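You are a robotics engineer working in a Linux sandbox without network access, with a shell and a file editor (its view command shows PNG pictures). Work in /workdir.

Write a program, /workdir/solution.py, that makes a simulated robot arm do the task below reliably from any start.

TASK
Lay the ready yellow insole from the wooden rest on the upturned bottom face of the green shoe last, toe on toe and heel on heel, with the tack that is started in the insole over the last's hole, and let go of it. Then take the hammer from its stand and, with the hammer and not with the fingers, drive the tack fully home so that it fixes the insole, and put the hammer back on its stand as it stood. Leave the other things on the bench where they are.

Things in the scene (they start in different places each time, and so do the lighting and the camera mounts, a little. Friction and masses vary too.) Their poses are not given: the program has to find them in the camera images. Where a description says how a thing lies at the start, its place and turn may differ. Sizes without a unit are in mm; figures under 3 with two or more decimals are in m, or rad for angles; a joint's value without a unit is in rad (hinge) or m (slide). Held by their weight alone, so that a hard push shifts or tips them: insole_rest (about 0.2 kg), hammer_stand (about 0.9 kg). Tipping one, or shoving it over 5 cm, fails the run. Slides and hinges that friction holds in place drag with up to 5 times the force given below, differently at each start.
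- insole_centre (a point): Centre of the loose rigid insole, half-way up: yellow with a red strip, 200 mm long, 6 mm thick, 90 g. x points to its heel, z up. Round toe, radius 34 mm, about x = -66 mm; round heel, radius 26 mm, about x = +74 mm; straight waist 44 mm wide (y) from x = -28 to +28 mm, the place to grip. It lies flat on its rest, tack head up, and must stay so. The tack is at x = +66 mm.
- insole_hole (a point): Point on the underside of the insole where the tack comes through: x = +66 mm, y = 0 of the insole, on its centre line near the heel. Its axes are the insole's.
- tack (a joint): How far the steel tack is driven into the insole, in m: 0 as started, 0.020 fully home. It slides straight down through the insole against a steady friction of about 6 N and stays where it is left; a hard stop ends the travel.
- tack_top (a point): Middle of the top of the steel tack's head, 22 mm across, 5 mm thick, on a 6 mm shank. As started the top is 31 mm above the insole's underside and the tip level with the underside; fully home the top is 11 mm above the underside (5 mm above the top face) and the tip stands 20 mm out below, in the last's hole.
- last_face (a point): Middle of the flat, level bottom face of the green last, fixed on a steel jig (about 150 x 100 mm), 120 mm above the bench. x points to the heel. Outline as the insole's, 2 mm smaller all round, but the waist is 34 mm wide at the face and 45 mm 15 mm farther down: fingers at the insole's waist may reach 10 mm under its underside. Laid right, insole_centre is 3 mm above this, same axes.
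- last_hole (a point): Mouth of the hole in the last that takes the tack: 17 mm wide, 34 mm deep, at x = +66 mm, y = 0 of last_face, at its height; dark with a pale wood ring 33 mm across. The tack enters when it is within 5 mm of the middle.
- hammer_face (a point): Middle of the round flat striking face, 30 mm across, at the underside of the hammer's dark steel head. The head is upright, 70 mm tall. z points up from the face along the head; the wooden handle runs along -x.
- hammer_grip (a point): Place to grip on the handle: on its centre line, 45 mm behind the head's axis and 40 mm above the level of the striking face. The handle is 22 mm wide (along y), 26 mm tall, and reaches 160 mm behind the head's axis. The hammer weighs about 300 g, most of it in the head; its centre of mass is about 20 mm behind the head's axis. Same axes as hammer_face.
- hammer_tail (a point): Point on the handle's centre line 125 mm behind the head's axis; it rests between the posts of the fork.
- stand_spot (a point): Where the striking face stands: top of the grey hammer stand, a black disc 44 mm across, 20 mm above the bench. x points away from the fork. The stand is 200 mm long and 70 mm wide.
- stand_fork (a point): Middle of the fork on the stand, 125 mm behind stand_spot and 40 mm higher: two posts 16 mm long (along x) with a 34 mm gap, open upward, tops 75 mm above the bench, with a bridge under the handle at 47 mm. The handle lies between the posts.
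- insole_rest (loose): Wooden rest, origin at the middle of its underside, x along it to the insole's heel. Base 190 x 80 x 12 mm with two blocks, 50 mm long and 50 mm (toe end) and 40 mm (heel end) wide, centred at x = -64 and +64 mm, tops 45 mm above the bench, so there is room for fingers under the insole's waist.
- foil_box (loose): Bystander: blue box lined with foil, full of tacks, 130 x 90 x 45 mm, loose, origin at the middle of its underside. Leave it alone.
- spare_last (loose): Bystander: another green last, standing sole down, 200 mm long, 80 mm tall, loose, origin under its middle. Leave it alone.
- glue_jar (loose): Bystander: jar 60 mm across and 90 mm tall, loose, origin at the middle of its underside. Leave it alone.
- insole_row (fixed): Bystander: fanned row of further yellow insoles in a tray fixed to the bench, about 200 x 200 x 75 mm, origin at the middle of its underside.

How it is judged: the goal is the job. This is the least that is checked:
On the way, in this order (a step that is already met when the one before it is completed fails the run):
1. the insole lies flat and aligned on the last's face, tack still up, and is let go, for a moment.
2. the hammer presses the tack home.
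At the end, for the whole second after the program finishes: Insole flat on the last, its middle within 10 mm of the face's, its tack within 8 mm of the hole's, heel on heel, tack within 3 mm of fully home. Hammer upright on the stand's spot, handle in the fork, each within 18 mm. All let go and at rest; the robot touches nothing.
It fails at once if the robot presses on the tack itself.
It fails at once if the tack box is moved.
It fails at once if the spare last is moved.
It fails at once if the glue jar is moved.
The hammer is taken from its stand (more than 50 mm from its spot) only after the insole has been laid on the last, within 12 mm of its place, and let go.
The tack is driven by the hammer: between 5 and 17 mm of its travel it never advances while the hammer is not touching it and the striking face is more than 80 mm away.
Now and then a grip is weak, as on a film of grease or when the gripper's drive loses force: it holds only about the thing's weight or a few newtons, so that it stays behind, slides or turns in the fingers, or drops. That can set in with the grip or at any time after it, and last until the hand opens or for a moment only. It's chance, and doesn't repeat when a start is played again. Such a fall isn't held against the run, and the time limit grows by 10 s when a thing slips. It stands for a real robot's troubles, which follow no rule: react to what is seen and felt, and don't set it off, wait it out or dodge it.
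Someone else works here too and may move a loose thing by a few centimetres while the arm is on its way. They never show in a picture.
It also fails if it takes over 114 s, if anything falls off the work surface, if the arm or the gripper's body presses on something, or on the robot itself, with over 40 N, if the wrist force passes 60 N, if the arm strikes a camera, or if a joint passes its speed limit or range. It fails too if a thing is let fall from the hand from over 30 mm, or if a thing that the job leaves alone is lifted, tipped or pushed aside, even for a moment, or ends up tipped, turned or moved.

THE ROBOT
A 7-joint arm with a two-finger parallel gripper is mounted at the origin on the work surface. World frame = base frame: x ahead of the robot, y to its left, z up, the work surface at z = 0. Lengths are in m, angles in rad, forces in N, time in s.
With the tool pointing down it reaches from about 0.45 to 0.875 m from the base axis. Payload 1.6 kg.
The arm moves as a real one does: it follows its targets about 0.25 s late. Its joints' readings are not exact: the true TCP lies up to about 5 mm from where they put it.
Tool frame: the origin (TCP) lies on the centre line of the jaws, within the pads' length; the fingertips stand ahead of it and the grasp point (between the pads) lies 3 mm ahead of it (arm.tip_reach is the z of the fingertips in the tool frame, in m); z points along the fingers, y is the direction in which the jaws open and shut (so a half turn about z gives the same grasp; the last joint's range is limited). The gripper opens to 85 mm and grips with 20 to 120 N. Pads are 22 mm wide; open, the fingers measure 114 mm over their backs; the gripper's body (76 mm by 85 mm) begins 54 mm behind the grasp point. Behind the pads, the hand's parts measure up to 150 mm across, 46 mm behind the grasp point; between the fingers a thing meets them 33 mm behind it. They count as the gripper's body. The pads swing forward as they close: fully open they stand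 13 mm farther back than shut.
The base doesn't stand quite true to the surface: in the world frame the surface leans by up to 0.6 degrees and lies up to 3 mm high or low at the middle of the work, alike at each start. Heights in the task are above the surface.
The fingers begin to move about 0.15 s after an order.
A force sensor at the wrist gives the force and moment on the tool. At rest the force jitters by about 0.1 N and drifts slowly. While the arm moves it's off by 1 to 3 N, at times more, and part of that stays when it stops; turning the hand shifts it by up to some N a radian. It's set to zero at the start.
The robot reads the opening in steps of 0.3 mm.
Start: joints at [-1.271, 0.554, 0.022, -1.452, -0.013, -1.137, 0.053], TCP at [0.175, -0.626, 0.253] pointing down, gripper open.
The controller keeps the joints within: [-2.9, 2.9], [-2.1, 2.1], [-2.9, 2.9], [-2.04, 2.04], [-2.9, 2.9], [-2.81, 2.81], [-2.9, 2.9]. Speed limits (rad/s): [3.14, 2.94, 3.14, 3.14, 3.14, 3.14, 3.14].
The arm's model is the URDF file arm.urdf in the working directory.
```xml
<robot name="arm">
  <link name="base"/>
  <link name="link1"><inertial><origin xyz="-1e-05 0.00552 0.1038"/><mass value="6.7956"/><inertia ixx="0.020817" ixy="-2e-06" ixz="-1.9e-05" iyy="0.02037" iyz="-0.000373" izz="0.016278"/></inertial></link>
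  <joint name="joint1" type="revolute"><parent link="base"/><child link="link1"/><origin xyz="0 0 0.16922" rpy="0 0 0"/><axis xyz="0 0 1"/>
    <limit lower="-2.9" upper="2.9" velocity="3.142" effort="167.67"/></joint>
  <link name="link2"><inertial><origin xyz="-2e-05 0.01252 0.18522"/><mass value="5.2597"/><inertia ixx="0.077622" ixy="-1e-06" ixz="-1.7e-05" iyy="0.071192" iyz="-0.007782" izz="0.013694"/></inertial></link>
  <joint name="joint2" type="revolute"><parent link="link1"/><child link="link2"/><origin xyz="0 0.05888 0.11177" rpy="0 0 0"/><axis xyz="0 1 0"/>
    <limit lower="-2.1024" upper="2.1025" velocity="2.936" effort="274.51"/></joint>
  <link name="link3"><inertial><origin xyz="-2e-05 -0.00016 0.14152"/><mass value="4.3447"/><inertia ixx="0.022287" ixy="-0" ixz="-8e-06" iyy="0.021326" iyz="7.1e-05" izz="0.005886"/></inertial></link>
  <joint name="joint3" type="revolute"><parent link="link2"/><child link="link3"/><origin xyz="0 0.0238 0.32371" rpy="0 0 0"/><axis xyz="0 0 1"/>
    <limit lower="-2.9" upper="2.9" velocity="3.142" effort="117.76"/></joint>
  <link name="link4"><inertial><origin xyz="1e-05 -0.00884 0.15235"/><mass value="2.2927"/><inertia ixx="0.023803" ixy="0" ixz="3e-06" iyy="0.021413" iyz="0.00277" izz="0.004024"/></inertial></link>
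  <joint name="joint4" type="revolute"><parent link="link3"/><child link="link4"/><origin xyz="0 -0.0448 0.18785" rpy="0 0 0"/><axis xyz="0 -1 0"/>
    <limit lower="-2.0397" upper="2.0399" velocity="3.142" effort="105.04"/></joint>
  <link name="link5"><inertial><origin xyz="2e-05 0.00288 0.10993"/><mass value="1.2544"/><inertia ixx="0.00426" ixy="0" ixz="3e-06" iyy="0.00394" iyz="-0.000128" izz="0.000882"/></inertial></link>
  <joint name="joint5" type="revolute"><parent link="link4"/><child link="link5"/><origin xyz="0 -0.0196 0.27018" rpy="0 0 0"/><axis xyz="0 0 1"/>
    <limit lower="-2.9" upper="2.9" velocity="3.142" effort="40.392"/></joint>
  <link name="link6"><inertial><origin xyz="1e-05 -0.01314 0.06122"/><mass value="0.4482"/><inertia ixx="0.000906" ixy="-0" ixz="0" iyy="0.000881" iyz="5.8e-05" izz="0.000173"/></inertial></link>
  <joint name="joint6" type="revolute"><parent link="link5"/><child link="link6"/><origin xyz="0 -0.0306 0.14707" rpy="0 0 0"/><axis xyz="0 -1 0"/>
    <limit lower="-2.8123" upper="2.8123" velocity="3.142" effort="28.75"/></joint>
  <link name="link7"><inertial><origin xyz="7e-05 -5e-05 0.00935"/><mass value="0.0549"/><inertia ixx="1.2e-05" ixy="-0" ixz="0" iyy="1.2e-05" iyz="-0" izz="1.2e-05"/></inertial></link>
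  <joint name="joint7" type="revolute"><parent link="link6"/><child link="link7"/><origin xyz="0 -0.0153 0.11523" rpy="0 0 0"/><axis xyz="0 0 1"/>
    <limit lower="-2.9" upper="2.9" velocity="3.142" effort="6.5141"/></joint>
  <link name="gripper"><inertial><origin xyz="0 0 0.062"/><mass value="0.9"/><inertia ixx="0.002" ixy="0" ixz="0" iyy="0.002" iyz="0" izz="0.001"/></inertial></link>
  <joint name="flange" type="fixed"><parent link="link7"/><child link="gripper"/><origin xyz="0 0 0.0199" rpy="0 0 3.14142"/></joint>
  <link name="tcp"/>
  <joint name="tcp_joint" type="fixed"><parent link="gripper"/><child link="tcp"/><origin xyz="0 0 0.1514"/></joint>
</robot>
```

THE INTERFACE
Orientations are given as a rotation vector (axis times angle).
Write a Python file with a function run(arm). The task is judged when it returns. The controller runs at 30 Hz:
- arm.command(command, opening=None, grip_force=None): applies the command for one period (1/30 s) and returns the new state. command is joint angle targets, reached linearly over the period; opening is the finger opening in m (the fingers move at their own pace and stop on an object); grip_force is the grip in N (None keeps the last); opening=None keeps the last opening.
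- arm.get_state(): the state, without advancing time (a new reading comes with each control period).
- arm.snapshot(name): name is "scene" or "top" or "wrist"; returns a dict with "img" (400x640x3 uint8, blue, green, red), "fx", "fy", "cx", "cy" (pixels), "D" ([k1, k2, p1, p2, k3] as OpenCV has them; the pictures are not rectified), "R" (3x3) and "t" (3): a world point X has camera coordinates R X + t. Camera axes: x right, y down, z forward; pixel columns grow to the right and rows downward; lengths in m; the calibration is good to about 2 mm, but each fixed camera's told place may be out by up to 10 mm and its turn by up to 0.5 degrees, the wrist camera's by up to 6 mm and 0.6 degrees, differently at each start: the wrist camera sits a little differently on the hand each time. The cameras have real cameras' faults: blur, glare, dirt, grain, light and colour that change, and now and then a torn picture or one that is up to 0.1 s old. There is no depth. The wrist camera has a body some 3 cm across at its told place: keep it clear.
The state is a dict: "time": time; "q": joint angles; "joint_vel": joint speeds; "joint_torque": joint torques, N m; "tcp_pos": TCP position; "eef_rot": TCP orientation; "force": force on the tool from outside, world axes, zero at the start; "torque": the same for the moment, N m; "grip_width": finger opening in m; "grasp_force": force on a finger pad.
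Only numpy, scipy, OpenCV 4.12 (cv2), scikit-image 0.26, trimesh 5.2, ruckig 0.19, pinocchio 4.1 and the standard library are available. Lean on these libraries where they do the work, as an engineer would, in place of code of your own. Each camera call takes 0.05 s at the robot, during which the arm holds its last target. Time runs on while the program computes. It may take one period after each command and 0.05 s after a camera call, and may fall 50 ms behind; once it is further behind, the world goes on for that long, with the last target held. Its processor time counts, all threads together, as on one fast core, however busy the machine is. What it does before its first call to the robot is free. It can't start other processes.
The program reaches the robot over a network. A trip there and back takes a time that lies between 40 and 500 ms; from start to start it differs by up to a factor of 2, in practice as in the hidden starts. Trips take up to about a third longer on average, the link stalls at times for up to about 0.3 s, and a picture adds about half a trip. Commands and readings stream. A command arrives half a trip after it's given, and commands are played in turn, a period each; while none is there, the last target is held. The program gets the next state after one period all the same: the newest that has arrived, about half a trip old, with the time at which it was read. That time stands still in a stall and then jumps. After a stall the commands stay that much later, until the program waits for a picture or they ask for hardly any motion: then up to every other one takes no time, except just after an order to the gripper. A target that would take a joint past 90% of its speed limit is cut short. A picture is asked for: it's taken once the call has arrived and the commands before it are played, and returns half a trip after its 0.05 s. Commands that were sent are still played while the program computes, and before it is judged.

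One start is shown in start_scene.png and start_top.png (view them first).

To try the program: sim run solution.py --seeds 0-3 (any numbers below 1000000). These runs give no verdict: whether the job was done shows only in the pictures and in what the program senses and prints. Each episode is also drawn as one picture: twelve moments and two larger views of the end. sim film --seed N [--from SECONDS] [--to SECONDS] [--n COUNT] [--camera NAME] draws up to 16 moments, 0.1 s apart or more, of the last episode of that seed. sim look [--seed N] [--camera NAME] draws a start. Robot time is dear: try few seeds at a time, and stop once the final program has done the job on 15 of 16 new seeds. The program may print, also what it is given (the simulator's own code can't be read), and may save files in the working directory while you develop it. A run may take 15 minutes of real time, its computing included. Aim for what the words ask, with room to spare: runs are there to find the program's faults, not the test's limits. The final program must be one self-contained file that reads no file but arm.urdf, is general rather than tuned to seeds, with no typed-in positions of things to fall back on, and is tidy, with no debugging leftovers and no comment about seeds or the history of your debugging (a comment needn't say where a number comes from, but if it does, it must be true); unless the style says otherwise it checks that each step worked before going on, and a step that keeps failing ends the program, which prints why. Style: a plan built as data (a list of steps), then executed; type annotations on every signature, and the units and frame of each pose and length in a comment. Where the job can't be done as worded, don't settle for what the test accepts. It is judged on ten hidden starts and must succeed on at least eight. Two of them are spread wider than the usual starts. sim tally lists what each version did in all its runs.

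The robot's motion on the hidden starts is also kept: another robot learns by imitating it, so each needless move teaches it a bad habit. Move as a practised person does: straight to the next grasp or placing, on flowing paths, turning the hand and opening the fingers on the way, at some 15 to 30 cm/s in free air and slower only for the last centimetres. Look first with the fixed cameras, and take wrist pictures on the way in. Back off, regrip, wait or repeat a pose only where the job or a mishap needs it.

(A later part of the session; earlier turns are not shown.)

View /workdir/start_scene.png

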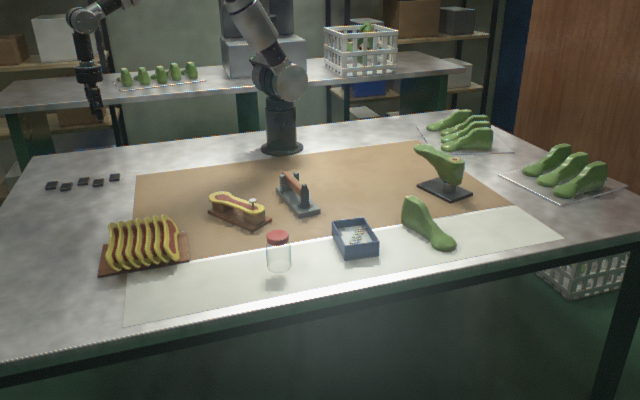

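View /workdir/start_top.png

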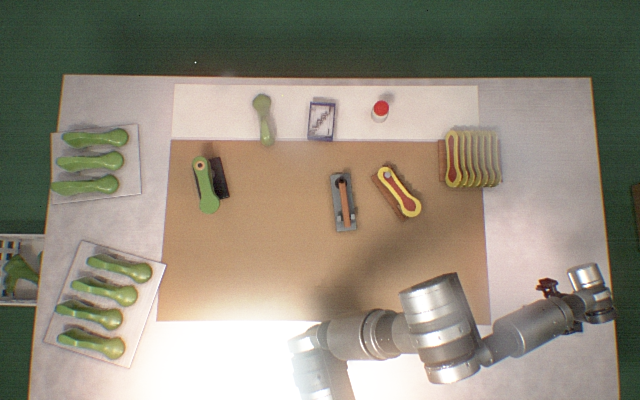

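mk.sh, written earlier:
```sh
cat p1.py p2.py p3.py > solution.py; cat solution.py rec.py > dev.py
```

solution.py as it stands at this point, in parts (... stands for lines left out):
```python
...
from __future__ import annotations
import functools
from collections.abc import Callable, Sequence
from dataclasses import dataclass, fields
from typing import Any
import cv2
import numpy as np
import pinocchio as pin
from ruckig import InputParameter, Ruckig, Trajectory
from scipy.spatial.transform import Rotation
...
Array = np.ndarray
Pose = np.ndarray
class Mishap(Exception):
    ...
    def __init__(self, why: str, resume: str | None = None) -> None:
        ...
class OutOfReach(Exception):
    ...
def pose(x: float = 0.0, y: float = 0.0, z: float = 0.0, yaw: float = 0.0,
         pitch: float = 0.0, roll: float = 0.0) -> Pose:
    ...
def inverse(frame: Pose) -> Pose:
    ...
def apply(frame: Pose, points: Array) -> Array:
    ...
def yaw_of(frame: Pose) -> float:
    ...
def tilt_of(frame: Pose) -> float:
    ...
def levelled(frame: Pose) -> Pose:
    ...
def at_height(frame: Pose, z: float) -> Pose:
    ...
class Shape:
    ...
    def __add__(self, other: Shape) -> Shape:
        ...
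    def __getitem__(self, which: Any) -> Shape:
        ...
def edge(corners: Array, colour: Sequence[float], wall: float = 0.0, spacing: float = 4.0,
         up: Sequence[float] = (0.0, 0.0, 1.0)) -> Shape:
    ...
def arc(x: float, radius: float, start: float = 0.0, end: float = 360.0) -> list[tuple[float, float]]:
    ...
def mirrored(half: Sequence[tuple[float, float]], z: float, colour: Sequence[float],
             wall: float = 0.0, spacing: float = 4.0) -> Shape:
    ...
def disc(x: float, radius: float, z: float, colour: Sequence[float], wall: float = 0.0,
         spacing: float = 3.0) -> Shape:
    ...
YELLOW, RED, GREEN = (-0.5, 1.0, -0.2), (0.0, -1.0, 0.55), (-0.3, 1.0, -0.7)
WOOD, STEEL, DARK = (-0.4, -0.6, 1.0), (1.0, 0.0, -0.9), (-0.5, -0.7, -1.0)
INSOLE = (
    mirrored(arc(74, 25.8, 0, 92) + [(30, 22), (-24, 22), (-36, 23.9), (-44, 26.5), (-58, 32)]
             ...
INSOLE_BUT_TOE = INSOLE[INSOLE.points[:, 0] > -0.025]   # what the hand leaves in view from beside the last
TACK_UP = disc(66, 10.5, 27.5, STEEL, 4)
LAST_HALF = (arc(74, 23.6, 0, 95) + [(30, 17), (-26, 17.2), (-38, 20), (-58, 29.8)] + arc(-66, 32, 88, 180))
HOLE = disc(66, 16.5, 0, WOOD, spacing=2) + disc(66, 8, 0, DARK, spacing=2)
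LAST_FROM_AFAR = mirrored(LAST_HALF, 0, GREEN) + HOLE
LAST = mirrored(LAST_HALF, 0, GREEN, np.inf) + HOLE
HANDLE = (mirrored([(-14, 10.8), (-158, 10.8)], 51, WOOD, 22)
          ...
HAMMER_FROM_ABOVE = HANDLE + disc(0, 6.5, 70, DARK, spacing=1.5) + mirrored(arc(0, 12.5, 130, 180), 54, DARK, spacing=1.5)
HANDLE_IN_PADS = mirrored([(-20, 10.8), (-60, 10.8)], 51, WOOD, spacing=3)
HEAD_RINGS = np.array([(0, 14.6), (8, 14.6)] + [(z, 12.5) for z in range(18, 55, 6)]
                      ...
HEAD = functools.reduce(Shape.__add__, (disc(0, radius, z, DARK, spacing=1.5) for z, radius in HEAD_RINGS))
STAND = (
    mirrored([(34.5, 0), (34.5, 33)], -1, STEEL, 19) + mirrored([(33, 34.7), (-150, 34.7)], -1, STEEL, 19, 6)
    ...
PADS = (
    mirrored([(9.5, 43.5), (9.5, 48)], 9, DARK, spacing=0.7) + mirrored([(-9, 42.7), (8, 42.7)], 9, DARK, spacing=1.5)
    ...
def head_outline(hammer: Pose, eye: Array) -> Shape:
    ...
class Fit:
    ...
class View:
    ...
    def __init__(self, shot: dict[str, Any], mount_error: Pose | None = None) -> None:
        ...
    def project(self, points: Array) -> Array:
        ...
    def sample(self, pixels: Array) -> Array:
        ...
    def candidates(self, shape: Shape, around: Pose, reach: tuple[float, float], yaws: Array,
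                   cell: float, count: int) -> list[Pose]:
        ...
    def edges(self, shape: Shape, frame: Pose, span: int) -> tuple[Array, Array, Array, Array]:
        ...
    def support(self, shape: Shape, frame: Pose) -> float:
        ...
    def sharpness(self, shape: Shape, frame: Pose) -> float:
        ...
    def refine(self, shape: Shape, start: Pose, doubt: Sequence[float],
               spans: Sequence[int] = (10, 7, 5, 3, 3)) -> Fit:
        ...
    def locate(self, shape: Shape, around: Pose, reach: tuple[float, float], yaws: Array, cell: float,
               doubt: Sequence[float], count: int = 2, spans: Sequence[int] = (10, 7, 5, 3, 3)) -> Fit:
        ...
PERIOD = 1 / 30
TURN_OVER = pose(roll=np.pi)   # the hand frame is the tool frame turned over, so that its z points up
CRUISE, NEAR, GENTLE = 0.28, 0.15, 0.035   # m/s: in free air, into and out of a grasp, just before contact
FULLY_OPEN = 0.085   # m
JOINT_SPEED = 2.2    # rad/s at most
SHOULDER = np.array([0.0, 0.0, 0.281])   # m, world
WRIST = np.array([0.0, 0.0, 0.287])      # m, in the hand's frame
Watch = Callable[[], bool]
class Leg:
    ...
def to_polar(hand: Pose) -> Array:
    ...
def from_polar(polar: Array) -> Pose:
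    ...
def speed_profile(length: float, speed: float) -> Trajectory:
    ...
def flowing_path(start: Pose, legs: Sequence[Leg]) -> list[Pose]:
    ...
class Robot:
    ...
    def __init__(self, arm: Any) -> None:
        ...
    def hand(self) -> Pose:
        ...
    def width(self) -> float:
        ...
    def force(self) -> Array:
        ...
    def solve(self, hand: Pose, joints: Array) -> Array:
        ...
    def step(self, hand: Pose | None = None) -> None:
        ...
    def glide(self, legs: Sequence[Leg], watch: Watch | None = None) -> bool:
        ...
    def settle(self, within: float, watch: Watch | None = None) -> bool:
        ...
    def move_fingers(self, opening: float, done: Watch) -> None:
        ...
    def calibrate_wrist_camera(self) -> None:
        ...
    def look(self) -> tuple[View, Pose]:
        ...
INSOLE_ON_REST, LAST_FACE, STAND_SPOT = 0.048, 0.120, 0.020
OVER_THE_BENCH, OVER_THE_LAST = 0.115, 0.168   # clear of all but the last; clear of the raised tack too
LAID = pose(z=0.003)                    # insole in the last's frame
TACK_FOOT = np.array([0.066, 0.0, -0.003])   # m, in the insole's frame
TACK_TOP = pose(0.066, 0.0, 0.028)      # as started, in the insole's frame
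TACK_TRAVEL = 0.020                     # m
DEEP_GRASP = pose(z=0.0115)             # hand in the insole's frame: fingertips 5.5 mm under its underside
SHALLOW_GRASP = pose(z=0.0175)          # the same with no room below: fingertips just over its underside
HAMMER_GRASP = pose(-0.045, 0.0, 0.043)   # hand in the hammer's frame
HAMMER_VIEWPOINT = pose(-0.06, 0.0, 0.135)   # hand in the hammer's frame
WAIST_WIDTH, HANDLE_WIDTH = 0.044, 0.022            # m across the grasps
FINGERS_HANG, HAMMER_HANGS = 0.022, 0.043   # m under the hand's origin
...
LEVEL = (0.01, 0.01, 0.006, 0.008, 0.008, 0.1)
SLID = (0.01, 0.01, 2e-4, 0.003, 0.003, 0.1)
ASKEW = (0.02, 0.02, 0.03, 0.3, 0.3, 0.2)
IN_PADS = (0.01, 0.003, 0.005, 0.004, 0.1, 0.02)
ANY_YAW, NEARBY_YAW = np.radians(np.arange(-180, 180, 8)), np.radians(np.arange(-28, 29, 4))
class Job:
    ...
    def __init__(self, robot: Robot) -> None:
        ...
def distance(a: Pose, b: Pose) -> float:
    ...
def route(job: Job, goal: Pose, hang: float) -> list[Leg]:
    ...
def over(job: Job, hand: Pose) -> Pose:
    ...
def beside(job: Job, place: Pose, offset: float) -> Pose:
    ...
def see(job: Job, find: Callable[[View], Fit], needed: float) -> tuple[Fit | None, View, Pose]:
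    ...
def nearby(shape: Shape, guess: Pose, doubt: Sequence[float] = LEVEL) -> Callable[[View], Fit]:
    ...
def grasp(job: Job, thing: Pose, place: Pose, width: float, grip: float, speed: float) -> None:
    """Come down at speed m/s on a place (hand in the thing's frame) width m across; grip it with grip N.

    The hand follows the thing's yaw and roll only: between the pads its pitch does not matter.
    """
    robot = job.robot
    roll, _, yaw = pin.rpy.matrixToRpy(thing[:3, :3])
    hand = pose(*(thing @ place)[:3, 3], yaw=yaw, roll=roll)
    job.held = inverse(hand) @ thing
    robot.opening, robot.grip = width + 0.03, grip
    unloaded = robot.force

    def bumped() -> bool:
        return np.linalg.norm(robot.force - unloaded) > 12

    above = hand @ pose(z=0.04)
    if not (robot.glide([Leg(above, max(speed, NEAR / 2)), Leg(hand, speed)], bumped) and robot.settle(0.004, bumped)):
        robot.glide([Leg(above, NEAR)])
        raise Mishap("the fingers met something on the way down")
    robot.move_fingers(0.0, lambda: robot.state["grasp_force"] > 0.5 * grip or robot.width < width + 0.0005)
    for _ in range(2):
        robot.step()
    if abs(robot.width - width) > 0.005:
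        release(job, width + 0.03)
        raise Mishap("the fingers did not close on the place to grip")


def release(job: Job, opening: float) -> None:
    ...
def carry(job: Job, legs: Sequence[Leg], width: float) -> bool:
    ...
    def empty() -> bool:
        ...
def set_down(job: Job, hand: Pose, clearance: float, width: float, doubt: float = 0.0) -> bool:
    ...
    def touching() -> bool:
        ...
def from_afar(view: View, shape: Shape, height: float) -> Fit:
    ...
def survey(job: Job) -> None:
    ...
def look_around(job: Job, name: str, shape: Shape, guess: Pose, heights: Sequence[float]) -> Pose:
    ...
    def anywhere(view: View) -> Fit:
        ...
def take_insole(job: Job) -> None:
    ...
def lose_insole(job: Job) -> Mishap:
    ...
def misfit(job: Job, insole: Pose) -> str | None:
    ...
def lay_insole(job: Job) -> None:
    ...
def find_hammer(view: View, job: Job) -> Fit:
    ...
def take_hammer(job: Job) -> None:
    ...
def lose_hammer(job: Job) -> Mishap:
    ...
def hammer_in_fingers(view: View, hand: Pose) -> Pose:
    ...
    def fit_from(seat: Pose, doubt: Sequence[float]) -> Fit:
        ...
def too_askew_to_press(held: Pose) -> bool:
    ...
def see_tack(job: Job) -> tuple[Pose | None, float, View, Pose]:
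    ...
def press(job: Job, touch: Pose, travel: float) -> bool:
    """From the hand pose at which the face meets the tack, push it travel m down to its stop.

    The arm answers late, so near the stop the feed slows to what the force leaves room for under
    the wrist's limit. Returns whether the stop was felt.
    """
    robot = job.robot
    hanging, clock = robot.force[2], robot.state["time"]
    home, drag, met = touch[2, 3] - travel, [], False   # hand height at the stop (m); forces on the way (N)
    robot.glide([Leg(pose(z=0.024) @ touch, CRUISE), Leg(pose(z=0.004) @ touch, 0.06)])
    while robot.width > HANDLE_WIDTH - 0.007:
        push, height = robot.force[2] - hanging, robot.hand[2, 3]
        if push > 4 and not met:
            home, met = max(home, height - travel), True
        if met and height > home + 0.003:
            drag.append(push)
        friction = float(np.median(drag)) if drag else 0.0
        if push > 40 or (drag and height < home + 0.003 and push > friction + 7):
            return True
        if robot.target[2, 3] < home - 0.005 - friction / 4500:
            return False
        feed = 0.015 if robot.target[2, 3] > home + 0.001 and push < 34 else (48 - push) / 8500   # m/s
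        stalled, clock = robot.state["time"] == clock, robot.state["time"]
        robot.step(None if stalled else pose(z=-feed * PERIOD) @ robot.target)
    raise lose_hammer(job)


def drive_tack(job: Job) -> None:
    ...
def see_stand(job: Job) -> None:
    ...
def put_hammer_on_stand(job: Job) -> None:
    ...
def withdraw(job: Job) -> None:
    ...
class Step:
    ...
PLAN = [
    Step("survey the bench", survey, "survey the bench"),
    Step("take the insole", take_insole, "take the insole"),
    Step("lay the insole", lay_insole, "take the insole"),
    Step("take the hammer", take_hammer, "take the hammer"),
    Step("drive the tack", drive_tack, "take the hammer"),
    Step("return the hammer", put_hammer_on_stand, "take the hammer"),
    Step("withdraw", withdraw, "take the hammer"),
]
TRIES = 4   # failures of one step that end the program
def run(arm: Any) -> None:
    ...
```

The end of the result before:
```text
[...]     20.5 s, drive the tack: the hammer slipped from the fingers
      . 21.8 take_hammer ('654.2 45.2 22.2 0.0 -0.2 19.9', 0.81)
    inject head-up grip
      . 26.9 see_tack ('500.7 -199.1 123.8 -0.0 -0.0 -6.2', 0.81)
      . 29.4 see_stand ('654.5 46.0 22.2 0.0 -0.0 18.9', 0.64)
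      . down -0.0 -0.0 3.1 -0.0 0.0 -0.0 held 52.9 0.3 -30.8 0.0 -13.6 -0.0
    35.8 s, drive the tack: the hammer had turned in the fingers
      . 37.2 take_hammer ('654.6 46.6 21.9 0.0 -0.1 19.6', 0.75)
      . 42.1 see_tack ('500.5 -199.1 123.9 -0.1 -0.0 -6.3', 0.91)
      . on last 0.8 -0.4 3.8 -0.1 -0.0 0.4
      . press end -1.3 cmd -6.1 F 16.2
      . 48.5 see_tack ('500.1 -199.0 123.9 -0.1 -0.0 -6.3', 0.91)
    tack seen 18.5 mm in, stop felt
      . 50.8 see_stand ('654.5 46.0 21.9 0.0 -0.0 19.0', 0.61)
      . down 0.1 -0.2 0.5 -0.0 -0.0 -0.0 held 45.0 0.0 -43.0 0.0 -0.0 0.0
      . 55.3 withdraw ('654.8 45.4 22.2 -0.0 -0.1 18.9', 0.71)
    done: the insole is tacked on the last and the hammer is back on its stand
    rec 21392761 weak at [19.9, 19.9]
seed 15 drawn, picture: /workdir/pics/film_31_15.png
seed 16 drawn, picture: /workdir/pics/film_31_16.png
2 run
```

```bash
cd /workdir; python - <<'E'
def rep(a,b):
    global s
    assert a in s,a
    s=s.replace(a,b)
s=open('p3.py').read()
rep("if abs(robot.width - width) > 0.005:","if not -0.005 < robot.width - width < 0.002:")
rep("if push > 4 and not met:","if not met and push > 4 and height < touch[2, 3] + 0.01:")
open('p3.py','w').write(s)
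E
sh mk.sh; cat solution.py | sed -n '1,175p'; awk 'length>120{print FILENAME":"FNR}' solution.py
```

```bash
cd /workdir; cat p3.py
```

```text
"""Lay an insole on a shoe last, press its tack home with a hammer, put the hammer back.

Lengths are in m, angles in rad, forces in N and times in s, except in the outline tables,
which are in mm. A Pose is a 4x4 matrix; unless a comment says otherwise it is given in the
world (robot base) frame. The things' own frames are those of the task: insole_centre,
last_face, hammer_face and stand_spot.
"""
from __future__ import annotations

import functools
from collections.abc import Callable, Sequence
from dataclasses import dataclass, fields
from typing import Any

import cv2
import numpy as np
import pinocchio as pin
from ruckig import InputParameter, Ruckig, Trajectory
from scipy.spatial.transform import Rotation

cv2.setNumThreads(1)

Array = np.ndarray
Pose = np.ndarray


class Mishap(Exception):
    """A step did not work. The message says why; resume may name the step to go on from."""

    def __init__(self, why: str, resume: str | None = None) -> None:
        super().__init__(why)
        self.resume = resume


class OutOfReach(Exception):
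    """The arm cannot follow a path; trying again would not help."""


# ---------------------------------------------------------------- poses

def pose(x: float = 0.0, y: float = 0.0, z: float = 0.0, yaw: float = 0.0,
         pitch: float = 0.0, roll: float = 0.0) -> Pose:
    """Pose from a place (m) and turns about z, y and x (rad)."""
    result = np.eye(4)
    result[:3, :3] = pin.rpy.rpyToMatrix(roll, pitch, yaw)
    result[:3, 3] = x, y, z
    return result


def inverse(frame: Pose) -> Pose:
    return np.linalg.inv(frame)


def apply(frame: Pose, points: Array) -> Array:
    """Points (m) given in a frame, expressed in that frame's parent."""
    return points @ frame[:3, :3].T + frame[:3, 3]


def yaw_of(frame: Pose) -> float:
    return float(np.arctan2(frame[1, 0], frame[0, 0]))


def tilt_of(frame: Pose) -> float:
    """Angle (rad) between a frame's z and its parent's."""
    return float(np.arccos(np.clip(frame[2, 2], -1.0, 1.0)))


def levelled(frame: Pose) -> Pose:
    return pose(*frame[:3, 3], yaw_of(frame))


def at_height(frame: Pose, z: float) -> Pose:
    """The same pose moved vertically to world height z (m)."""
    return pose(z=z - frame[2, 3]) @ frame


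# ---------------------------------------------------------------- outlines

@dataclass(frozen=True)
class Shape:
    """Points on a thing's visible edges, in the thing's own frame."""
    points: Array    # m
    along: Array     # unit tangents
    outward: Array   # unit normals
    colour: Array    # blue, green, red weights whose sum is larger inside the edge than outside
    wall: Array      # m the outline drops where the side faces the camera; inf: it is hidden then

    def __add__(self, other: Shape) -> Shape:
        return Shape(*(np.concatenate([getattr(self, f.name), getattr(other, f.name)])
                       for f in fields(self)))

    def __getitem__(self, which: Any) -> Shape:
        return Shape(*(getattr(self, f.name)[which] for f in fields(self)))


def edge(corners: Array, colour: Sequence[float], wall: float = 0.0, spacing: float = 4.0,
         up: Sequence[float] = (0.0, 0.0, 1.0)) -> Shape:
    """Edge along corners (mm), with the inside on its left when seen from the up direction."""
    run_up = np.r_[0.0, np.cumsum(np.linalg.norm(np.diff(corners, axis=0), axis=1))]
    marks = np.linspace(0.0, run_up[-1], 2 * max(1, round(run_up[-1] / spacing)) + 1)
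    line = np.column_stack([np.interp(marks, run_up, column) for column in corners.T])
    along = np.diff(line[::2], axis=0)
    along /= np.linalg.norm(along, axis=1, keepdims=True)
    weights = np.array(colour) / np.linalg.norm(colour)
    return Shape(line[1::2] / 1000, along, np.cross(along, up), np.tile(weights, (len(along), 1)),
                 np.full(len(along), wall / 1000))


def arc(x: float, radius: float, start: float = 0.0, end: float = 360.0) -> list[tuple[float, float]]:
    """Corners (mm) of an arc about (x, 0), between two angles in degrees."""
    return [(x + radius * np.cos(a), radius * np.sin(a)) for a in np.radians(np.linspace(start, end, 37))]


def mirrored(half: Sequence[tuple[float, float]], z: float, colour: Sequence[float],
             wall: float = 0.0, spacing: float = 4.0) -> Shape:
    """Level edge at height z (mm) from its left half, running from +x to -x, and its mirror image."""
    left = np.array([(x, y, z) for x, y in half], dtype=float)
    return edge(left, colour, wall, spacing) + edge(left[::-1] * (1, -1, 1), colour, wall, spacing)


def disc(x: float, radius: float, z: float, colour: Sequence[float], wall: float = 0.0,
         spacing: float = 3.0) -> Shape:
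    """Rim of a level disc about (x, 0, z), all in mm."""
    return mirrored(arc(x, radius, 0, 180), z, colour, wall, spacing)


YELLOW, RED, GREEN = (-0.5, 1.0, -0.2), (0.0, -1.0, 0.55), (-0.3, 1.0, -0.7)
WOOD, STEEL, DARK = (-0.4, -0.6, 1.0), (1.0, 0.0, -0.9), (-0.5, -0.7, -1.0)

INSOLE = (
    mirrored(arc(74, 25.8, 0, 92) + [(30, 22), (-24, 22), (-36, 23.9), (-44, 26.5), (-58, 32)]
             + arc(-66, 33.8, 88, 180), 3, YELLOW)
    + mirrored([(85.2, 0), (79.5, 6.6), (72, 11.6), (64, 13.3), (30, 9.8), (-21, 9.7), (-33, 11.8), (-44, 16.8),
                (-56.5, 20.2), (-68.3, 17.7), (-79.4, 9.9), (-85.4, 0)], 3, RED))
INSOLE_BUT_TOE = INSOLE[INSOLE.points[:, 0] > -0.025]   # what the hand leaves in view from beside the last
TACK_UP = disc(66, 10.5, 27.5, STEEL, 4)
LAST_HALF = (arc(74, 23.6, 0, 95) + [(30, 17), (-26, 17.2), (-38, 20), (-58, 29.8)] + arc(-66, 32, 88, 180))
HOLE = disc(66, 16.5, 0, WOOD, spacing=2) + disc(66, 8, 0, DARK, spacing=2)
LAST_FROM_AFAR = mirrored(LAST_HALF, 0, GREEN) + HOLE
LAST = mirrored(LAST_HALF, 0, GREEN, np.inf) + HOLE
HANDLE = (mirrored([(-14, 10.8), (-158, 10.8)], 51, WOOD, 22)
          + mirrored([(-160, 8), (-160, 0)], 52, WOOD, spacing=1.5))
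HAMMER_FROM_ABOVE = HANDLE + disc(0, 6.5, 70, DARK, spacing=1.5) + mirrored(arc(0, 12.5, 130, 180), 54, DARK, spacing=1.5)
HANDLE_IN_PADS = mirrored([(-20, 10.8), (-60, 10.8)], 51, WOOD, spacing=3)
HEAD_RINGS = np.array([(0, 14.6), (8, 14.6)] + [(z, 12.5) for z in range(18, 55, 6)]
                      + [(58, 11.2), (62, 9.8), (66, 8.4), (70, 7.0)])   # height, radius
HEAD = functools.reduce(Shape.__add__, (disc(0, radius, z, DARK, spacing=1.5) for z, radius in HEAD_RINGS))
STAND = (
    mirrored([(34.5, 0), (34.5, 33)], -1, STEEL, 19) + mirrored([(33, 34.7), (-150, 34.7)], -1, STEEL, 19, 6)
    + disc(0, 22, 0, DARK) + mirrored([(-118, 29.5), (-133, 29.5), (-133, 17)], 55, STEEL, spacing=3))
# The fully open pads as the wrist camera sees them, in the tool frame.
PADS = (
    mirrored([(9.5, 43.5), (9.5, 48)], 9, DARK, spacing=0.7) + mirrored([(-9, 42.7), (8, 42.7)], 9, DARK, spacing=1.5)
    + edge(np.array([(-10.3, 42.7, 5), (-10.3, 42.7, -22)]), DARK, spacing=2, up=(1, 0, 0))
    + edge(np.array([(-10.3, -42.7, -22), (-10.3, -42.7, 5)]), DARK, spacing=2, up=(1, 0, 0)))


def head_outline(hammer: Pose, eye: Array) -> Shape:
    """The part of the hammer's head that forms its outline for a camera at eye (m, world)."""
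    eye = apply(inverse(hammer), eye)
    heights, radii = HEAD_RINGS.T / 1000
    rays = HEAD.points - eye
    crossings = eye[:2] + rays[:, None, :2] * ((heights - eye[2]) / rays[:, 2:])[..., None]
    covered = (np.linalg.norm(crossings, axis=2) < radii - 1e-4).any(axis=1)
    at_handle = crossings[:, np.argmin(np.abs(heights - 0.053))]
    under_handle = (HEAD.points[:, 2] < 0.053) & (at_handle[:, 0] < 0) & (np.abs(at_handle[:, 1]) < 0.012)
    return HEAD[~covered & ~under_handle]


# ---------------------------------------------------------------- seeing

@dataclass(frozen=True)
class Fit:
    pose: Pose
    support: float   # share of the outline in view that lies on an edge of the right colour
solution.py:143
solution.py:776
```

```text


# ---------------------------------------------------------------- the job

# Heights (m) above the bench.
INSOLE_ON_REST, LAST_FACE, STAND_SPOT = 0.048, 0.120, 0.020
OVER_THE_BENCH, OVER_THE_LAST = 0.115, 0.168   # clear of all but the last; clear of the raised tack too

LAID = pose(z=0.003)                    # insole in the last's frame
TACK_FOOT = np.array([0.066, 0.0, -0.003])   # m, in the insole's frame
TACK_TOP = pose(0.066, 0.0, 0.028)      # as started, in the insole's frame
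TACK_TRAVEL = 0.020                     # m
DEEP_GRASP = pose(z=0.0115)             # hand in the insole's frame: fingertips 5.5 mm under its underside
SHALLOW_GRASP = pose(z=0.0175)          # the same with no room below: fingertips just over its underside
HAMMER_GRASP = pose(-0.045, 0.0, 0.043)   # hand in the hammer's frame
HAMMER_VIEWPOINT = pose(-0.06, 0.0, 0.135)   # hand in the hammer's frame
WAIST_WIDTH, HANDLE_WIDTH = 0.044, 0.022            # m across the grasps
FINGERS_HANG, HAMMER_HANGS = 0.022, 0.043   # m under the hand's origin

# How far a first guess may be out, along (m) and about (rad) the thing's x, y and z.
LEVEL = (0.01, 0.01, 0.006, 0.008, 0.008, 0.1)
SLID = (0.01, 0.01, 2e-4, 0.003, 0.003, 0.1)
ASKEW = (0.02, 0.02, 0.03, 0.3, 0.3, 0.2)
IN_PADS = (0.01, 0.003, 0.005, 0.004, 0.1, 0.02)
ANY_YAW, NEARBY_YAW = np.radians(np.arange(-180, 180, 8)), np.radians(np.arange(-28, 29, 4))


class Job:
    """The robot and what is known about the things; every pose is the latest estimate."""

    def __init__(self, robot: Robot) -> None:
        self.robot = robot
        self.insole = self.last = self.hammer = self.stand = np.eye(4)
        self.held = np.eye(4)   # the thing in the fingers, in the hand's frame
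        self.insole_lost = self.hammer_lost = self.tack_home = False
        self.glance: tuple[View, Pose] | None = None   # a fresh picture that the next step may reuse


def distance(a: Pose, b: Pose) -> float:
    return float(np.linalg.norm((a - b)[:3, 3]))


def route(job: Job, goal: Pose, hang: float) -> list[Leg]:
    """Up, across and down to a hand pose, no higher than a load reaching hang m below the hand needs."""
    start = job.robot.target
    across = np.array([from_polar(p)[:2, 3] for p in np.linspace(to_polar(start), to_polar(goal), 30)])
    by_the_last = np.linalg.norm(across - job.last[:2, 3], axis=1).min() < 0.17
    height = hang + (OVER_THE_LAST if by_the_last else OVER_THE_BENCH)
    if np.linalg.norm(across[0] - across[-1]) < 0.03:
        height = goal[2, 3]
    return [Leg(at_height(start, max(start[2, 3], height)), CRUISE),
            Leg(at_height(goal, max(goal[2, 3], height)), CRUISE), Leg(goal, CRUISE)]


def over(job: Job, hand: Pose) -> Pose:
    """A pose to look down from, raised if need be to keep the fingers off the things around it."""
    on_last = inverse(job.last) @ hand
    by_the_last = np.hypot(max(abs(on_last[0, 3]) - 0.07, 0.0), on_last[1, 3]) < 0.10
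    return at_height(hand, max(hand[2, 3], FINGERS_HANG + (OVER_THE_LAST if by_the_last else OVER_THE_BENCH)))


def beside(job: Job, place: Pose, offset: float) -> Pose:
    """A hand pose offset m to the side the hand comes from, where its load does not hide the place."""
    return place @ pose(y=np.copysign(offset, (inverse(place) @ job.robot.target)[1, 3]))


def see(job: Job, find: Callable[[View], Fit], needed: float) -> tuple[Fit | None, View, Pose]:
    """Find a thing in a wrist picture, taking another if the first is poor. Also returns the hand's pose."""
    for _ in range(2):
        view, hand = job.robot.look()
        fit = find(view)
        if fit.support >= needed:
            return fit, view, hand
    return None, view, hand


def nearby(shape: Shape, guess: Pose, doubt: Sequence[float] = LEVEL) -> Callable[[View], Fit]:
    """A search for a level thing within some centimetres of a guess."""
    return lambda view: view.locate(shape, guess, (0.07, 0.07), NEARBY_YAW, 0.0025, doubt)


def grasp(job: Job, thing: Pose, place: Pose, width: float, grip: float, speed: float) -> None:
    """Come down at speed m/s on a place (hand in the thing's frame) width m across; grip it with grip N.

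    The hand follows the thing's yaw and roll only: between the pads its pitch does not matter.
    """
    robot = job.robot
    roll, _, yaw = pin.rpy.matrixToRpy(thing[:3, :3])
    hand = pose(*(thing @ place)[:3, 3], yaw=yaw, roll=roll)
    job.held = inverse(hand) @ thing
    robot.opening, robot.grip = width + 0.03, grip
    unloaded = robot.force

    def bumped() -> bool:
        return np.linalg.norm(robot.force - unloaded) > 12

    above = hand @ pose(z=0.04)
    if not (robot.glide([Leg(above, max(speed, NEAR / 2)), Leg(hand, speed)], bumped) and robot.settle(0.004, bumped)):
        robot.glide([Leg(above, NEAR)])
        raise Mishap("the fingers met something on the way down")
    robot.move_fingers(0.0, lambda: robot.state["grasp_force"] > 0.5 * grip or robot.width < width + 0.0005)
    for _ in range(2):
        robot.step()
    if not -0.005 < robot.width - width < 0.002:
        release(job, width + 0.03)
        raise Mishap("the fingers did not close on the place to grip")


def release(job: Job, opening: float) -> None:
    job.robot.move_fingers(opening, lambda: job.robot.width > opening - 0.02)


def carry(job: Job, legs: Sequence[Leg], width: float) -> bool:
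    """Move with a thing width m across in the fingers. False if it leaves them."""
    def empty() -> bool:
        return job.robot.width < width - 0.007

    return job.robot.glide(legs, empty) and job.robot.settle(0.005, empty)


def set_down(job: Job, hand: Pose, clearance: float, width: float, doubt: float = 0.0) -> bool:
    """Carry a thing to clearance m above a hand pose, then lower it until it touches. False if it drops.

    doubt (m) is how much sooner or later than usual the touch may come.
    """
    robot = job.robot
    hanging = robot.force[2]

    def touching() -> bool:
        return robot.force[2] - hanging > 2.5

    if not carry(job, [Leg(pose(z=clearance) @ hand, CRUISE), Leg(pose(z=doubt + 0.008) @ hand, NEAR),
                       Leg(pose(z=doubt) @ hand, GENTLE)], width):
        return False
    robot.settle(0.001, touching)
    while not touching() and robot.target[2, 3] > hand[2, 3] - doubt - 0.006:
        robot.step(pose(z=-0.004 * PERIOD) @ robot.target)
    return True


def from_afar(view: View, shape: Shape, height: float) -> Fit:
    """Search the whole bench in front of the robot for a level thing at a known height (m)."""
    return view.locate(shape, pose(0.53, 0.0, height), (0.35, 0.68), ANY_YAW, 0.004,
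                       (0.01, 0.01, 0.002, 0.005, 0.005, 0.1), count=1, spans=(3, 2, 2))


def survey(job: Job) -> None:
    """Calibrate the wrist camera; find the things with the top camera or, failing that, the scene camera."""
    job.robot.calibrate_wrist_camera()
    wanted = {"insole": (INSOLE + TACK_UP, INSOLE_ON_REST), "last": (LAST_FROM_AFAR, LAST_FACE),
              "hammer": (HAMMER_FROM_ABOVE + STAND, STAND_SPOT)}
    found = dict.fromkeys(wanted, Fit(np.eye(4), 0.0))
    for camera in ("top", "scene"):
        if doubtful := [name for name, fit in found.items() if fit.support < 0.75]:
            view = View(job.robot.arm.snapshot(camera))
            for name in doubtful:
                found[name] = max(found[name], from_afar(view, *wanted[name]), key=lambda fit: fit.support)
    for name, fit in found.items():
        if fit.support < 0.6:
            raise Mishap(f"the fixed cameras do not show the {name}")
    job.insole, job.last, job.hammer = (levelled(fit.pose) for fit in found.values())
    job.stand = job.hammer


def look_around(job: Job, name: str, shape: Shape, guess: Pose, heights: Sequence[float]) -> Pose:
    """Rise over a fallen thing and search for it at any yaw and at several heights (m)."""
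    job.robot.opening = FULLY_OPEN
    job.robot.glide(route(job, at_height(levelled(guess), 0.28), FINGERS_HANG))

    def anywhere(view: View) -> Fit:
        return max((view.locate(shape, at_height(levelled(guess), z), (0.15, 0.2), ANY_YAW, 0.004, ASKEW,
                                spans=(12, 10, 8, 6, 4, 3, 3)) for z in heights), key=lambda fit: fit.support)

    fit, _, _ = see(job, anywhere, 0.55)
    if fit is None:
        raise Mishap(f"the {name} is not to be seen lying right side up")
    return fit.pose


def take_insole(job: Job) -> None:
    robot, shape = job.robot, INSOLE + TACK_UP
    if job.insole_lost:
        job.insole = look_around(job, "insole", shape, job.insole, (0.003, 0.03, 0.06, 0.09, 0.123))
    robot.glide(route(job, over(job, pose(z=0.087) @ levelled(job.insole)), FINGERS_HANG))
    fit, _, _ = see(job, (lambda v: v.refine(shape, job.insole, ASKEW)) if job.insole_lost
                       else nearby(shape, job.insole), 0.6)
    if fit is None:
        job.insole_lost = True
        raise Mishap("the insole is not where it was")
    job.insole_lost = False
    flat = tilt_of(fit.pose) < 0.05
    job.insole = levelled(fit.pose) if flat else fit.pose
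    on_its_rest = flat and abs(job.insole[2, 3] - INSOLE_ON_REST) < 0.015
    hand_on_insole, speed = (DEEP_GRASP, NEAR) if on_its_rest else (SHALLOW_GRASP, GENTLE)
    grasp(job, job.insole, hand_on_insole, WAIST_WIDTH, 40.0, speed)


def lose_insole(job: Job) -> Mishap:
    job.robot.opening = FULLY_OPEN
    here = job.robot.hand @ job.held
    if np.linalg.norm((here - job.insole)[:2, 3]) > 0.04:
        job.insole, job.insole_lost = here, True
    return Mishap("the insole slipped from the fingers")


def misfit(job: Job, insole: Pose) -> str | None:
    """What is wrong with the way the insole lies on the last, if anything."""
    on_last = inverse(job.last) @ insole
    tack_off = np.linalg.norm((apply(on_last, TACK_FOOT) - TACK_FOOT)[:2])
    if tack_off > 0.003 or distance(on_last, LAID) > 0.006 or tilt_of(on_last) > 0.05:
        return f"the insole is off its place (tack {1000 * tack_off:.1f} mm from the hole's middle)"
    return None


def lay_insole(job: Job) -> None:
    robot, shape = job.robot, INSOLE + TACK_UP
    viewpoint = beside(job, job.last @ pose(-0.01, 0.0, 0.07), 0.09)
    if not carry(job, route(job, viewpoint, FINGERS_HANG), WAIST_WIDTH):
        raise lose_insole(job)
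    last, view, hand = see(job, lambda v: v.locate(LAST, job.last, (0.045, 0.045), NEARBY_YAW[5:-5], 0.002, LEVEL), 0.5)
    if last is None:
        raise Mishap("the wrist camera does not show the last", "lay the insole")
    job.last = levelled(last.pose)
    held = max((view.locate(shape, hand @ job.held @ pose(pitch=pitch), (0.025, 0.004), np.zeros(1), 0.002, IN_PADS, 1)
                for pitch in (0.0, -0.15, 0.15, -0.35, 0.35)), key=lambda fit: fit.support)
    if held.support < 0.45:
        if robot.width < WAIST_WIDTH - 0.007:
            raise lose_insole(job)
        raise Mishap("the wrist camera does not show the insole in the fingers", "lay the insole")
    job.held = inverse(hand) @ held.pose
    clearance = 0.035 + 0.1 * np.sin(tilt_of(job.held))   # an insole that has turned swings flat as it lands
    if not set_down(job, job.last @ LAID @ inverse(levelled(job.held)), clearance, WAIST_WIDTH):
        raise lose_insole(job)
    job.insole = job.last @ LAID
    release(job, WAIST_WIDTH + 0.03)
    laid, _, _ = see(job, lambda v: v.locate(shape, job.insole, (0.02, 0.02), NEARBY_YAW[4:-4], 0.002, LEVEL), 0.45)
    if laid is None:
        job.insole_lost = True
        raise Mishap("the insole is not on the last")
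    job.insole = levelled(laid.pose)
    if fault := misfit(job, laid.pose):
        raise Mishap(fault)


def find_hammer(view: View, job: Job) -> Fit:
    """Find the hammer on its stand, and note where the stand is."""
    stand = view.refine(STAND, nearby(HAMMER_FROM_ABOVE + STAND, job.stand)(view).pose, LEVEL)
    if stand.support > 0.5:
        job.stand = levelled(stand.pose)
    return max((view.refine(HAMMER_FROM_ABOVE, job.stand @ pose(x), SLID) for x in np.arange(-3, 4) * 0.005),
               key=lambda fit: fit.support - 5 * distance(fit.pose, job.stand))


def take_hammer(job: Job) -> None:
    robot = job.robot
    if job.hammer_lost:
        job.hammer = look_around(job, "hammer", HAMMER_FROM_ABOVE, job.hammer, (0.0, STAND_SPOT))
    robot.glide(route(job, over(job, levelled(job.hammer) @ HAMMER_VIEWPOINT), FINGERS_HANG))
    fit, _, _ = see(job, (lambda v: v.refine(HAMMER_FROM_ABOVE, job.hammer, ASKEW)) if job.hammer_lost
                    else (lambda v: find_hammer(v, job)), 0.5)
    if fit is None:
        job.hammer_lost = True
        raise Mishap("the hammer is not where it was")
    job.hammer_lost = False
    job.hammer = levelled(fit.pose) if tilt_of(fit.pose) < 0.05 else fit.pose
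    grasp(job, job.hammer, HAMMER_GRASP, HANDLE_WIDTH, 120.0,
          NEAR if distance(job.hammer, job.stand) < 0.02 else GENTLE)


def lose_hammer(job: Job) -> Mishap:
    job.robot.opening = FULLY_OPEN
    here = job.robot.hand @ job.held
    if np.linalg.norm((here - job.hammer)[:2, 3]) > 0.03:
        job.hammer, job.hammer_lost = here, True
    return Mishap("the hammer slipped from the fingers", "take the hammer")


def hammer_in_fingers(view: View, hand: Pose) -> Pose:
    """The hammer in the hand's frame: as it was gripped, unless the picture clearly shows otherwise.

    The head mirrors its surroundings, so poses are ranked by the sharpness of its outline.
    """
    def fit_from(seat: Pose, doubt: Sequence[float]) -> Fit:
        start = hand @ seat @ inverse(HAMMER_GRASP)
        found = view.refine(HANDLE_IN_PADS + head_outline(start, view.eye), start, doubt, (10, 6, 4, 3)).pose
        return Fit(found, view.sharpness(head_outline(found, view.eye), found))

    as_gripped = fit_from(pose(), (0.002, 5e-4, 0.0015, 0.002, 0.002, 0.002))
    if as_gripped.support < 0.7:
        slipped = max((fit_from(pose(x, 0.0, z, pitch=pitch), (0.004, 5e-4, 0.002, 0.002, 0.05, 0.002))
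                       for pitch in np.radians(np.arange(-28, 43, 7))
                       for x, z in ((0.0, 0.0), (0.0, -0.008), (0.0, 0.008), (-0.008, 0.0), (-0.018, 0.0), (0.008, 0.0))),
                      key=lambda fit: fit.support)
        if slipped.support > as_gripped.support + 0.2:
            return inverse(hand) @ slipped.pose
    return inverse(HAMMER_GRASP)


def too_askew_to_press(held: Pose) -> bool:
    moved = HAMMER_GRASP @ held
    return tilt_of(moved) > 0.09 or abs(moved[0, 3]) > 0.008 or abs(moved[2, 3]) > 0.01


def see_tack(job: Job) -> tuple[Pose | None, float, View, Pose]:
    """The insole on the last, how far its tack is driven (m), the picture and the hand's pose."""
    fit, view, hand = see(job, nearby(INSOLE_BUT_TOE, job.insole, SLID), 0.5)
    if fit is None:
        return None, 0.0, view, hand
    heads = [view.refine(TACK_UP, fit.pose @ pose(z=-depth), (2e-4, 2e-4, 0.01, 1e-3, 1e-3, 1e-3), (6, 4, 3))
             for depth in np.linspace(0.0, TACK_TRAVEL, 5)]
    head = max(heads, key=lambda candidate: candidate.support)
    return fit.pose, -(inverse(fit.pose) @ head.pose)[2, 3], view, hand


def press(job: Job, touch: Pose, travel: float) -> bool:
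    """From the hand pose at which the face meets the tack, push it travel m down to its stop.

    The arm answers late, so near the stop the feed slows to what the force leaves room for under
    the wrist's limit. Returns whether the stop was felt.
    """
    robot = job.robot
    hanging, clock = robot.force[2], robot.state["time"]
    home, drag, met = touch[2, 3] - travel, [], False   # hand height at the stop (m); forces on the way (N)
    robot.glide([Leg(pose(z=0.024) @ touch, CRUISE), Leg(pose(z=0.004) @ touch, 0.06)])
    while robot.width > HANDLE_WIDTH - 0.007:
        push, height = robot.force[2] - hanging, robot.hand[2, 3]
        if not met and push > 4 and height < touch[2, 3] + 0.01:
            home, met = max(home, height - travel), True
        if met and height > home + 0.003:
            drag.append(push)
        friction = float(np.median(drag)) if drag else 0.0
        if push > 40 or (drag and height < home + 0.003 and push > friction + 7):
            return True
        if robot.target[2, 3] < home - 0.005 - friction / 4500:
            return False
        feed = 0.015 if robot.target[2, 3] > home + 0.001 and push < 34 else (48 - push) / 8500   # m/s
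        stalled, clock = robot.state["time"] == clock, robot.state["time"]
        robot.step(None if stalled else pose(z=-feed * PERIOD) @ robot.target)
    raise lose_hammer(job)


def drive_tack(job: Job) -> None:
    if job.tack_home:
        return
    robot = job.robot
    over_tack = job.last @ LAID @ TACK_TOP @ HAMMER_GRASP @ pose(-0.01, 0.0, 0.025)
    if not carry(job, route(job, beside(job, over_tack, 0.07), HAMMER_HANGS), HANDLE_WIDTH):
        raise lose_hammer(job)
    insole, depth, view, hand = see_tack(job)
    job.held = hammer_in_fingers(view, hand)
    if too_askew_to_press(job.held):
        put_hammer_on_stand(job)
        raise Mishap("the hammer had turned in the fingers")
    fault = "the insole is not on the last" if insole is None else None if depth > 0.003 else misfit(job, insole)
    if fault:
        job.insole, job.insole_lost = (job.insole, True) if insole is None else (levelled(insole), False)
        put_hammer_on_stand(job)
        raise Mishap(fault, "take the insole")
    driven = depth if depth > 0.003 else 0.0
    stop_felt = press(job, levelled(insole) @ TACK_TOP @ pose(z=-driven) @ inverse(job.held), TACK_TRAVEL - driven)
    towards_stand = np.copysign(0.06, (inverse(over_tack) @ job.stand)[1, 3])
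    if not carry(job, [Leg(at_height(robot.target, over_tack[2, 3]), NEAR),
                       Leg(over_tack @ pose(y=towards_stand), CRUISE)], HANDLE_WIDTH):
        raise lose_hammer(job)
    insole, depth, view, hand = see_tack(job)
    job.glance = view, hand
    print(f"tack seen {1000 * depth:.1f} mm in, stop {'felt' if stop_felt else 'not felt'}")
    if insole is None or depth < TACK_TRAVEL - (0.003 if stop_felt else 0.001):
        put_hammer_on_stand(job)
        raise Mishap("the tack is not home")
    job.tack_home = True


def see_stand(job: Job) -> None:
    """On the way in, find where the stand is now and how the hammer sits in the fingers."""
    robot, stand, find = job.robot, None, nearby(STAND, job.stand, SLID)
    over_stand = at_height(job.stand @ HAMMER_GRASP, robot.target[2, 3])
    if job.glance and distance(over_stand, robot.target) < 0.14:
        view, hand = job.glance
        stand = find(view)
    job.glance = None
    if stand is None or stand.support < 0.55:
        viewpoint = beside(job, over_stand, 0.085)
        if np.linalg.norm((viewpoint - job.last)[:2, 3]) > 0.17:
            viewpoint = at_height(viewpoint, HAMMER_HANGS + OVER_THE_BENCH + 0.01)
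        else:
            viewpoint = at_height(viewpoint, HAMMER_HANGS + OVER_THE_LAST)
        if not carry(job, route(job, viewpoint, HAMMER_HANGS), HANDLE_WIDTH):
            raise lose_hammer(job)
        stand, view, hand = see(job, find, 0.4)
    if stand is None:
        raise Mishap("the wrist camera does not show the stand", "return the hammer")
    job.hammer = job.stand = levelled(stand.pose)
    job.held = hammer_in_fingers(view, hand)


def put_hammer_on_stand(job: Job) -> None:
    """Set the hammer down; if it has turned in the fingers, roll it upright under a light grip."""
    robot = job.robot
    see_stand(job)
    pitch = pin.rpy.matrixToRpy(job.held[:3, :3])[1]
    lands_on = pose(0.015) if pitch > 0 else pose(-0.125, 0.0, 0.027)   # rim of the face, or handle on the bridge
    hands = [levelled(job.stand @ lands_on @ pose(pitch=share * pitch) @ inverse(lands_on) @ inverse(job.held))
             for share in (1.0, 0.5, 0.0)]
    as_gripped = np.allclose(job.held, inverse(HAMMER_GRASP))
    robot.grip = 40.0   # so that a tilt the picture missed gives way on landing
    clearance = max(0.075, robot.target[2, 3] - hands[0][2, 3] - 0.03)
    if not set_down(job, hands[0], clearance, HANDLE_WIDTH, 0.0 if as_gripped else 0.008):
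        raise lose_hammer(job)
    if abs(pitch) > 0.05:
        robot.grip = 20.0
        felt_off = pose(z=robot.hand[2, 3] - hands[0][2, 3])
        robot.glide([Leg(felt_off @ hand, 0.02) for hand in hands[1:]], lambda: robot.force[2] > 20)
        robot.settle(0.002)
    release(job, HANDLE_WIDTH + 0.035)


def withdraw(job: Job) -> None:
    """Lift the hand clear and check from there that the hammer stands as it stood."""
    job.robot.glide([Leg(job.stand @ HAMMER_VIEWPOINT, NEAR)])
    fit, _, _ = see(job, lambda view: find_hammer(view, job), 0.5)
    if fit is None:
        job.hammer_lost = True
        raise Mishap("the hammer is not on its stand")
    job.hammer = levelled(fit.pose)
    if distance(job.hammer, job.stand) > 0.008:
        raise Mishap("the hammer stands beside its spot")
    if not job.tack_home:
        raise Mishap("the tack is still up")


@dataclass(frozen=True)
class Step:
    name: str
    action: Callable[[Job], None]
    fallback: str   # the step to go on from after a mishap, unless the mishap names another


PLAN = [
    Step("survey the bench", survey, "survey the bench"),
    Step("take the insole", take_insole, "take the insole"),
    Step("lay the insole", lay_insole, "take the insole"),
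    Step("take the hammer", take_hammer, "take the hammer"),
    Step("drive the tack", drive_tack, "take the hammer"),
    Step("return the hammer", put_hammer_on_stand, "take the hammer"),
    Step("withdraw", withdraw, "take the hammer"),
]
TRIES = 4   # failures of one step that end the program


def run(arm: Any) -> None:
    job = Job(Robot(arm))
    names = [step.name for step in PLAN]
    failures = dict.fromkeys(names, 0)
    index = 0
    while index < len(PLAN):
        step = PLAN[index]
        try:
            step.action(job)
            index += 1
        except Mishap as mishap:
            failures[step.name] += 1
            print(f"{job.robot.state['time']:.1f} s, {step.name}: {mishap}")
            if failures[step.name] == TRIES:
                print(f"giving up: '{step.name}' failed {TRIES} times")
                return
            index = names.index(mishap.resume or step.fallback)
        except OutOfReach as reason:
            print(f"giving up in '{step.name}': {reason}")
            return
    print("done: the insole is tacked on the last and the hammer is back on its stand")
```

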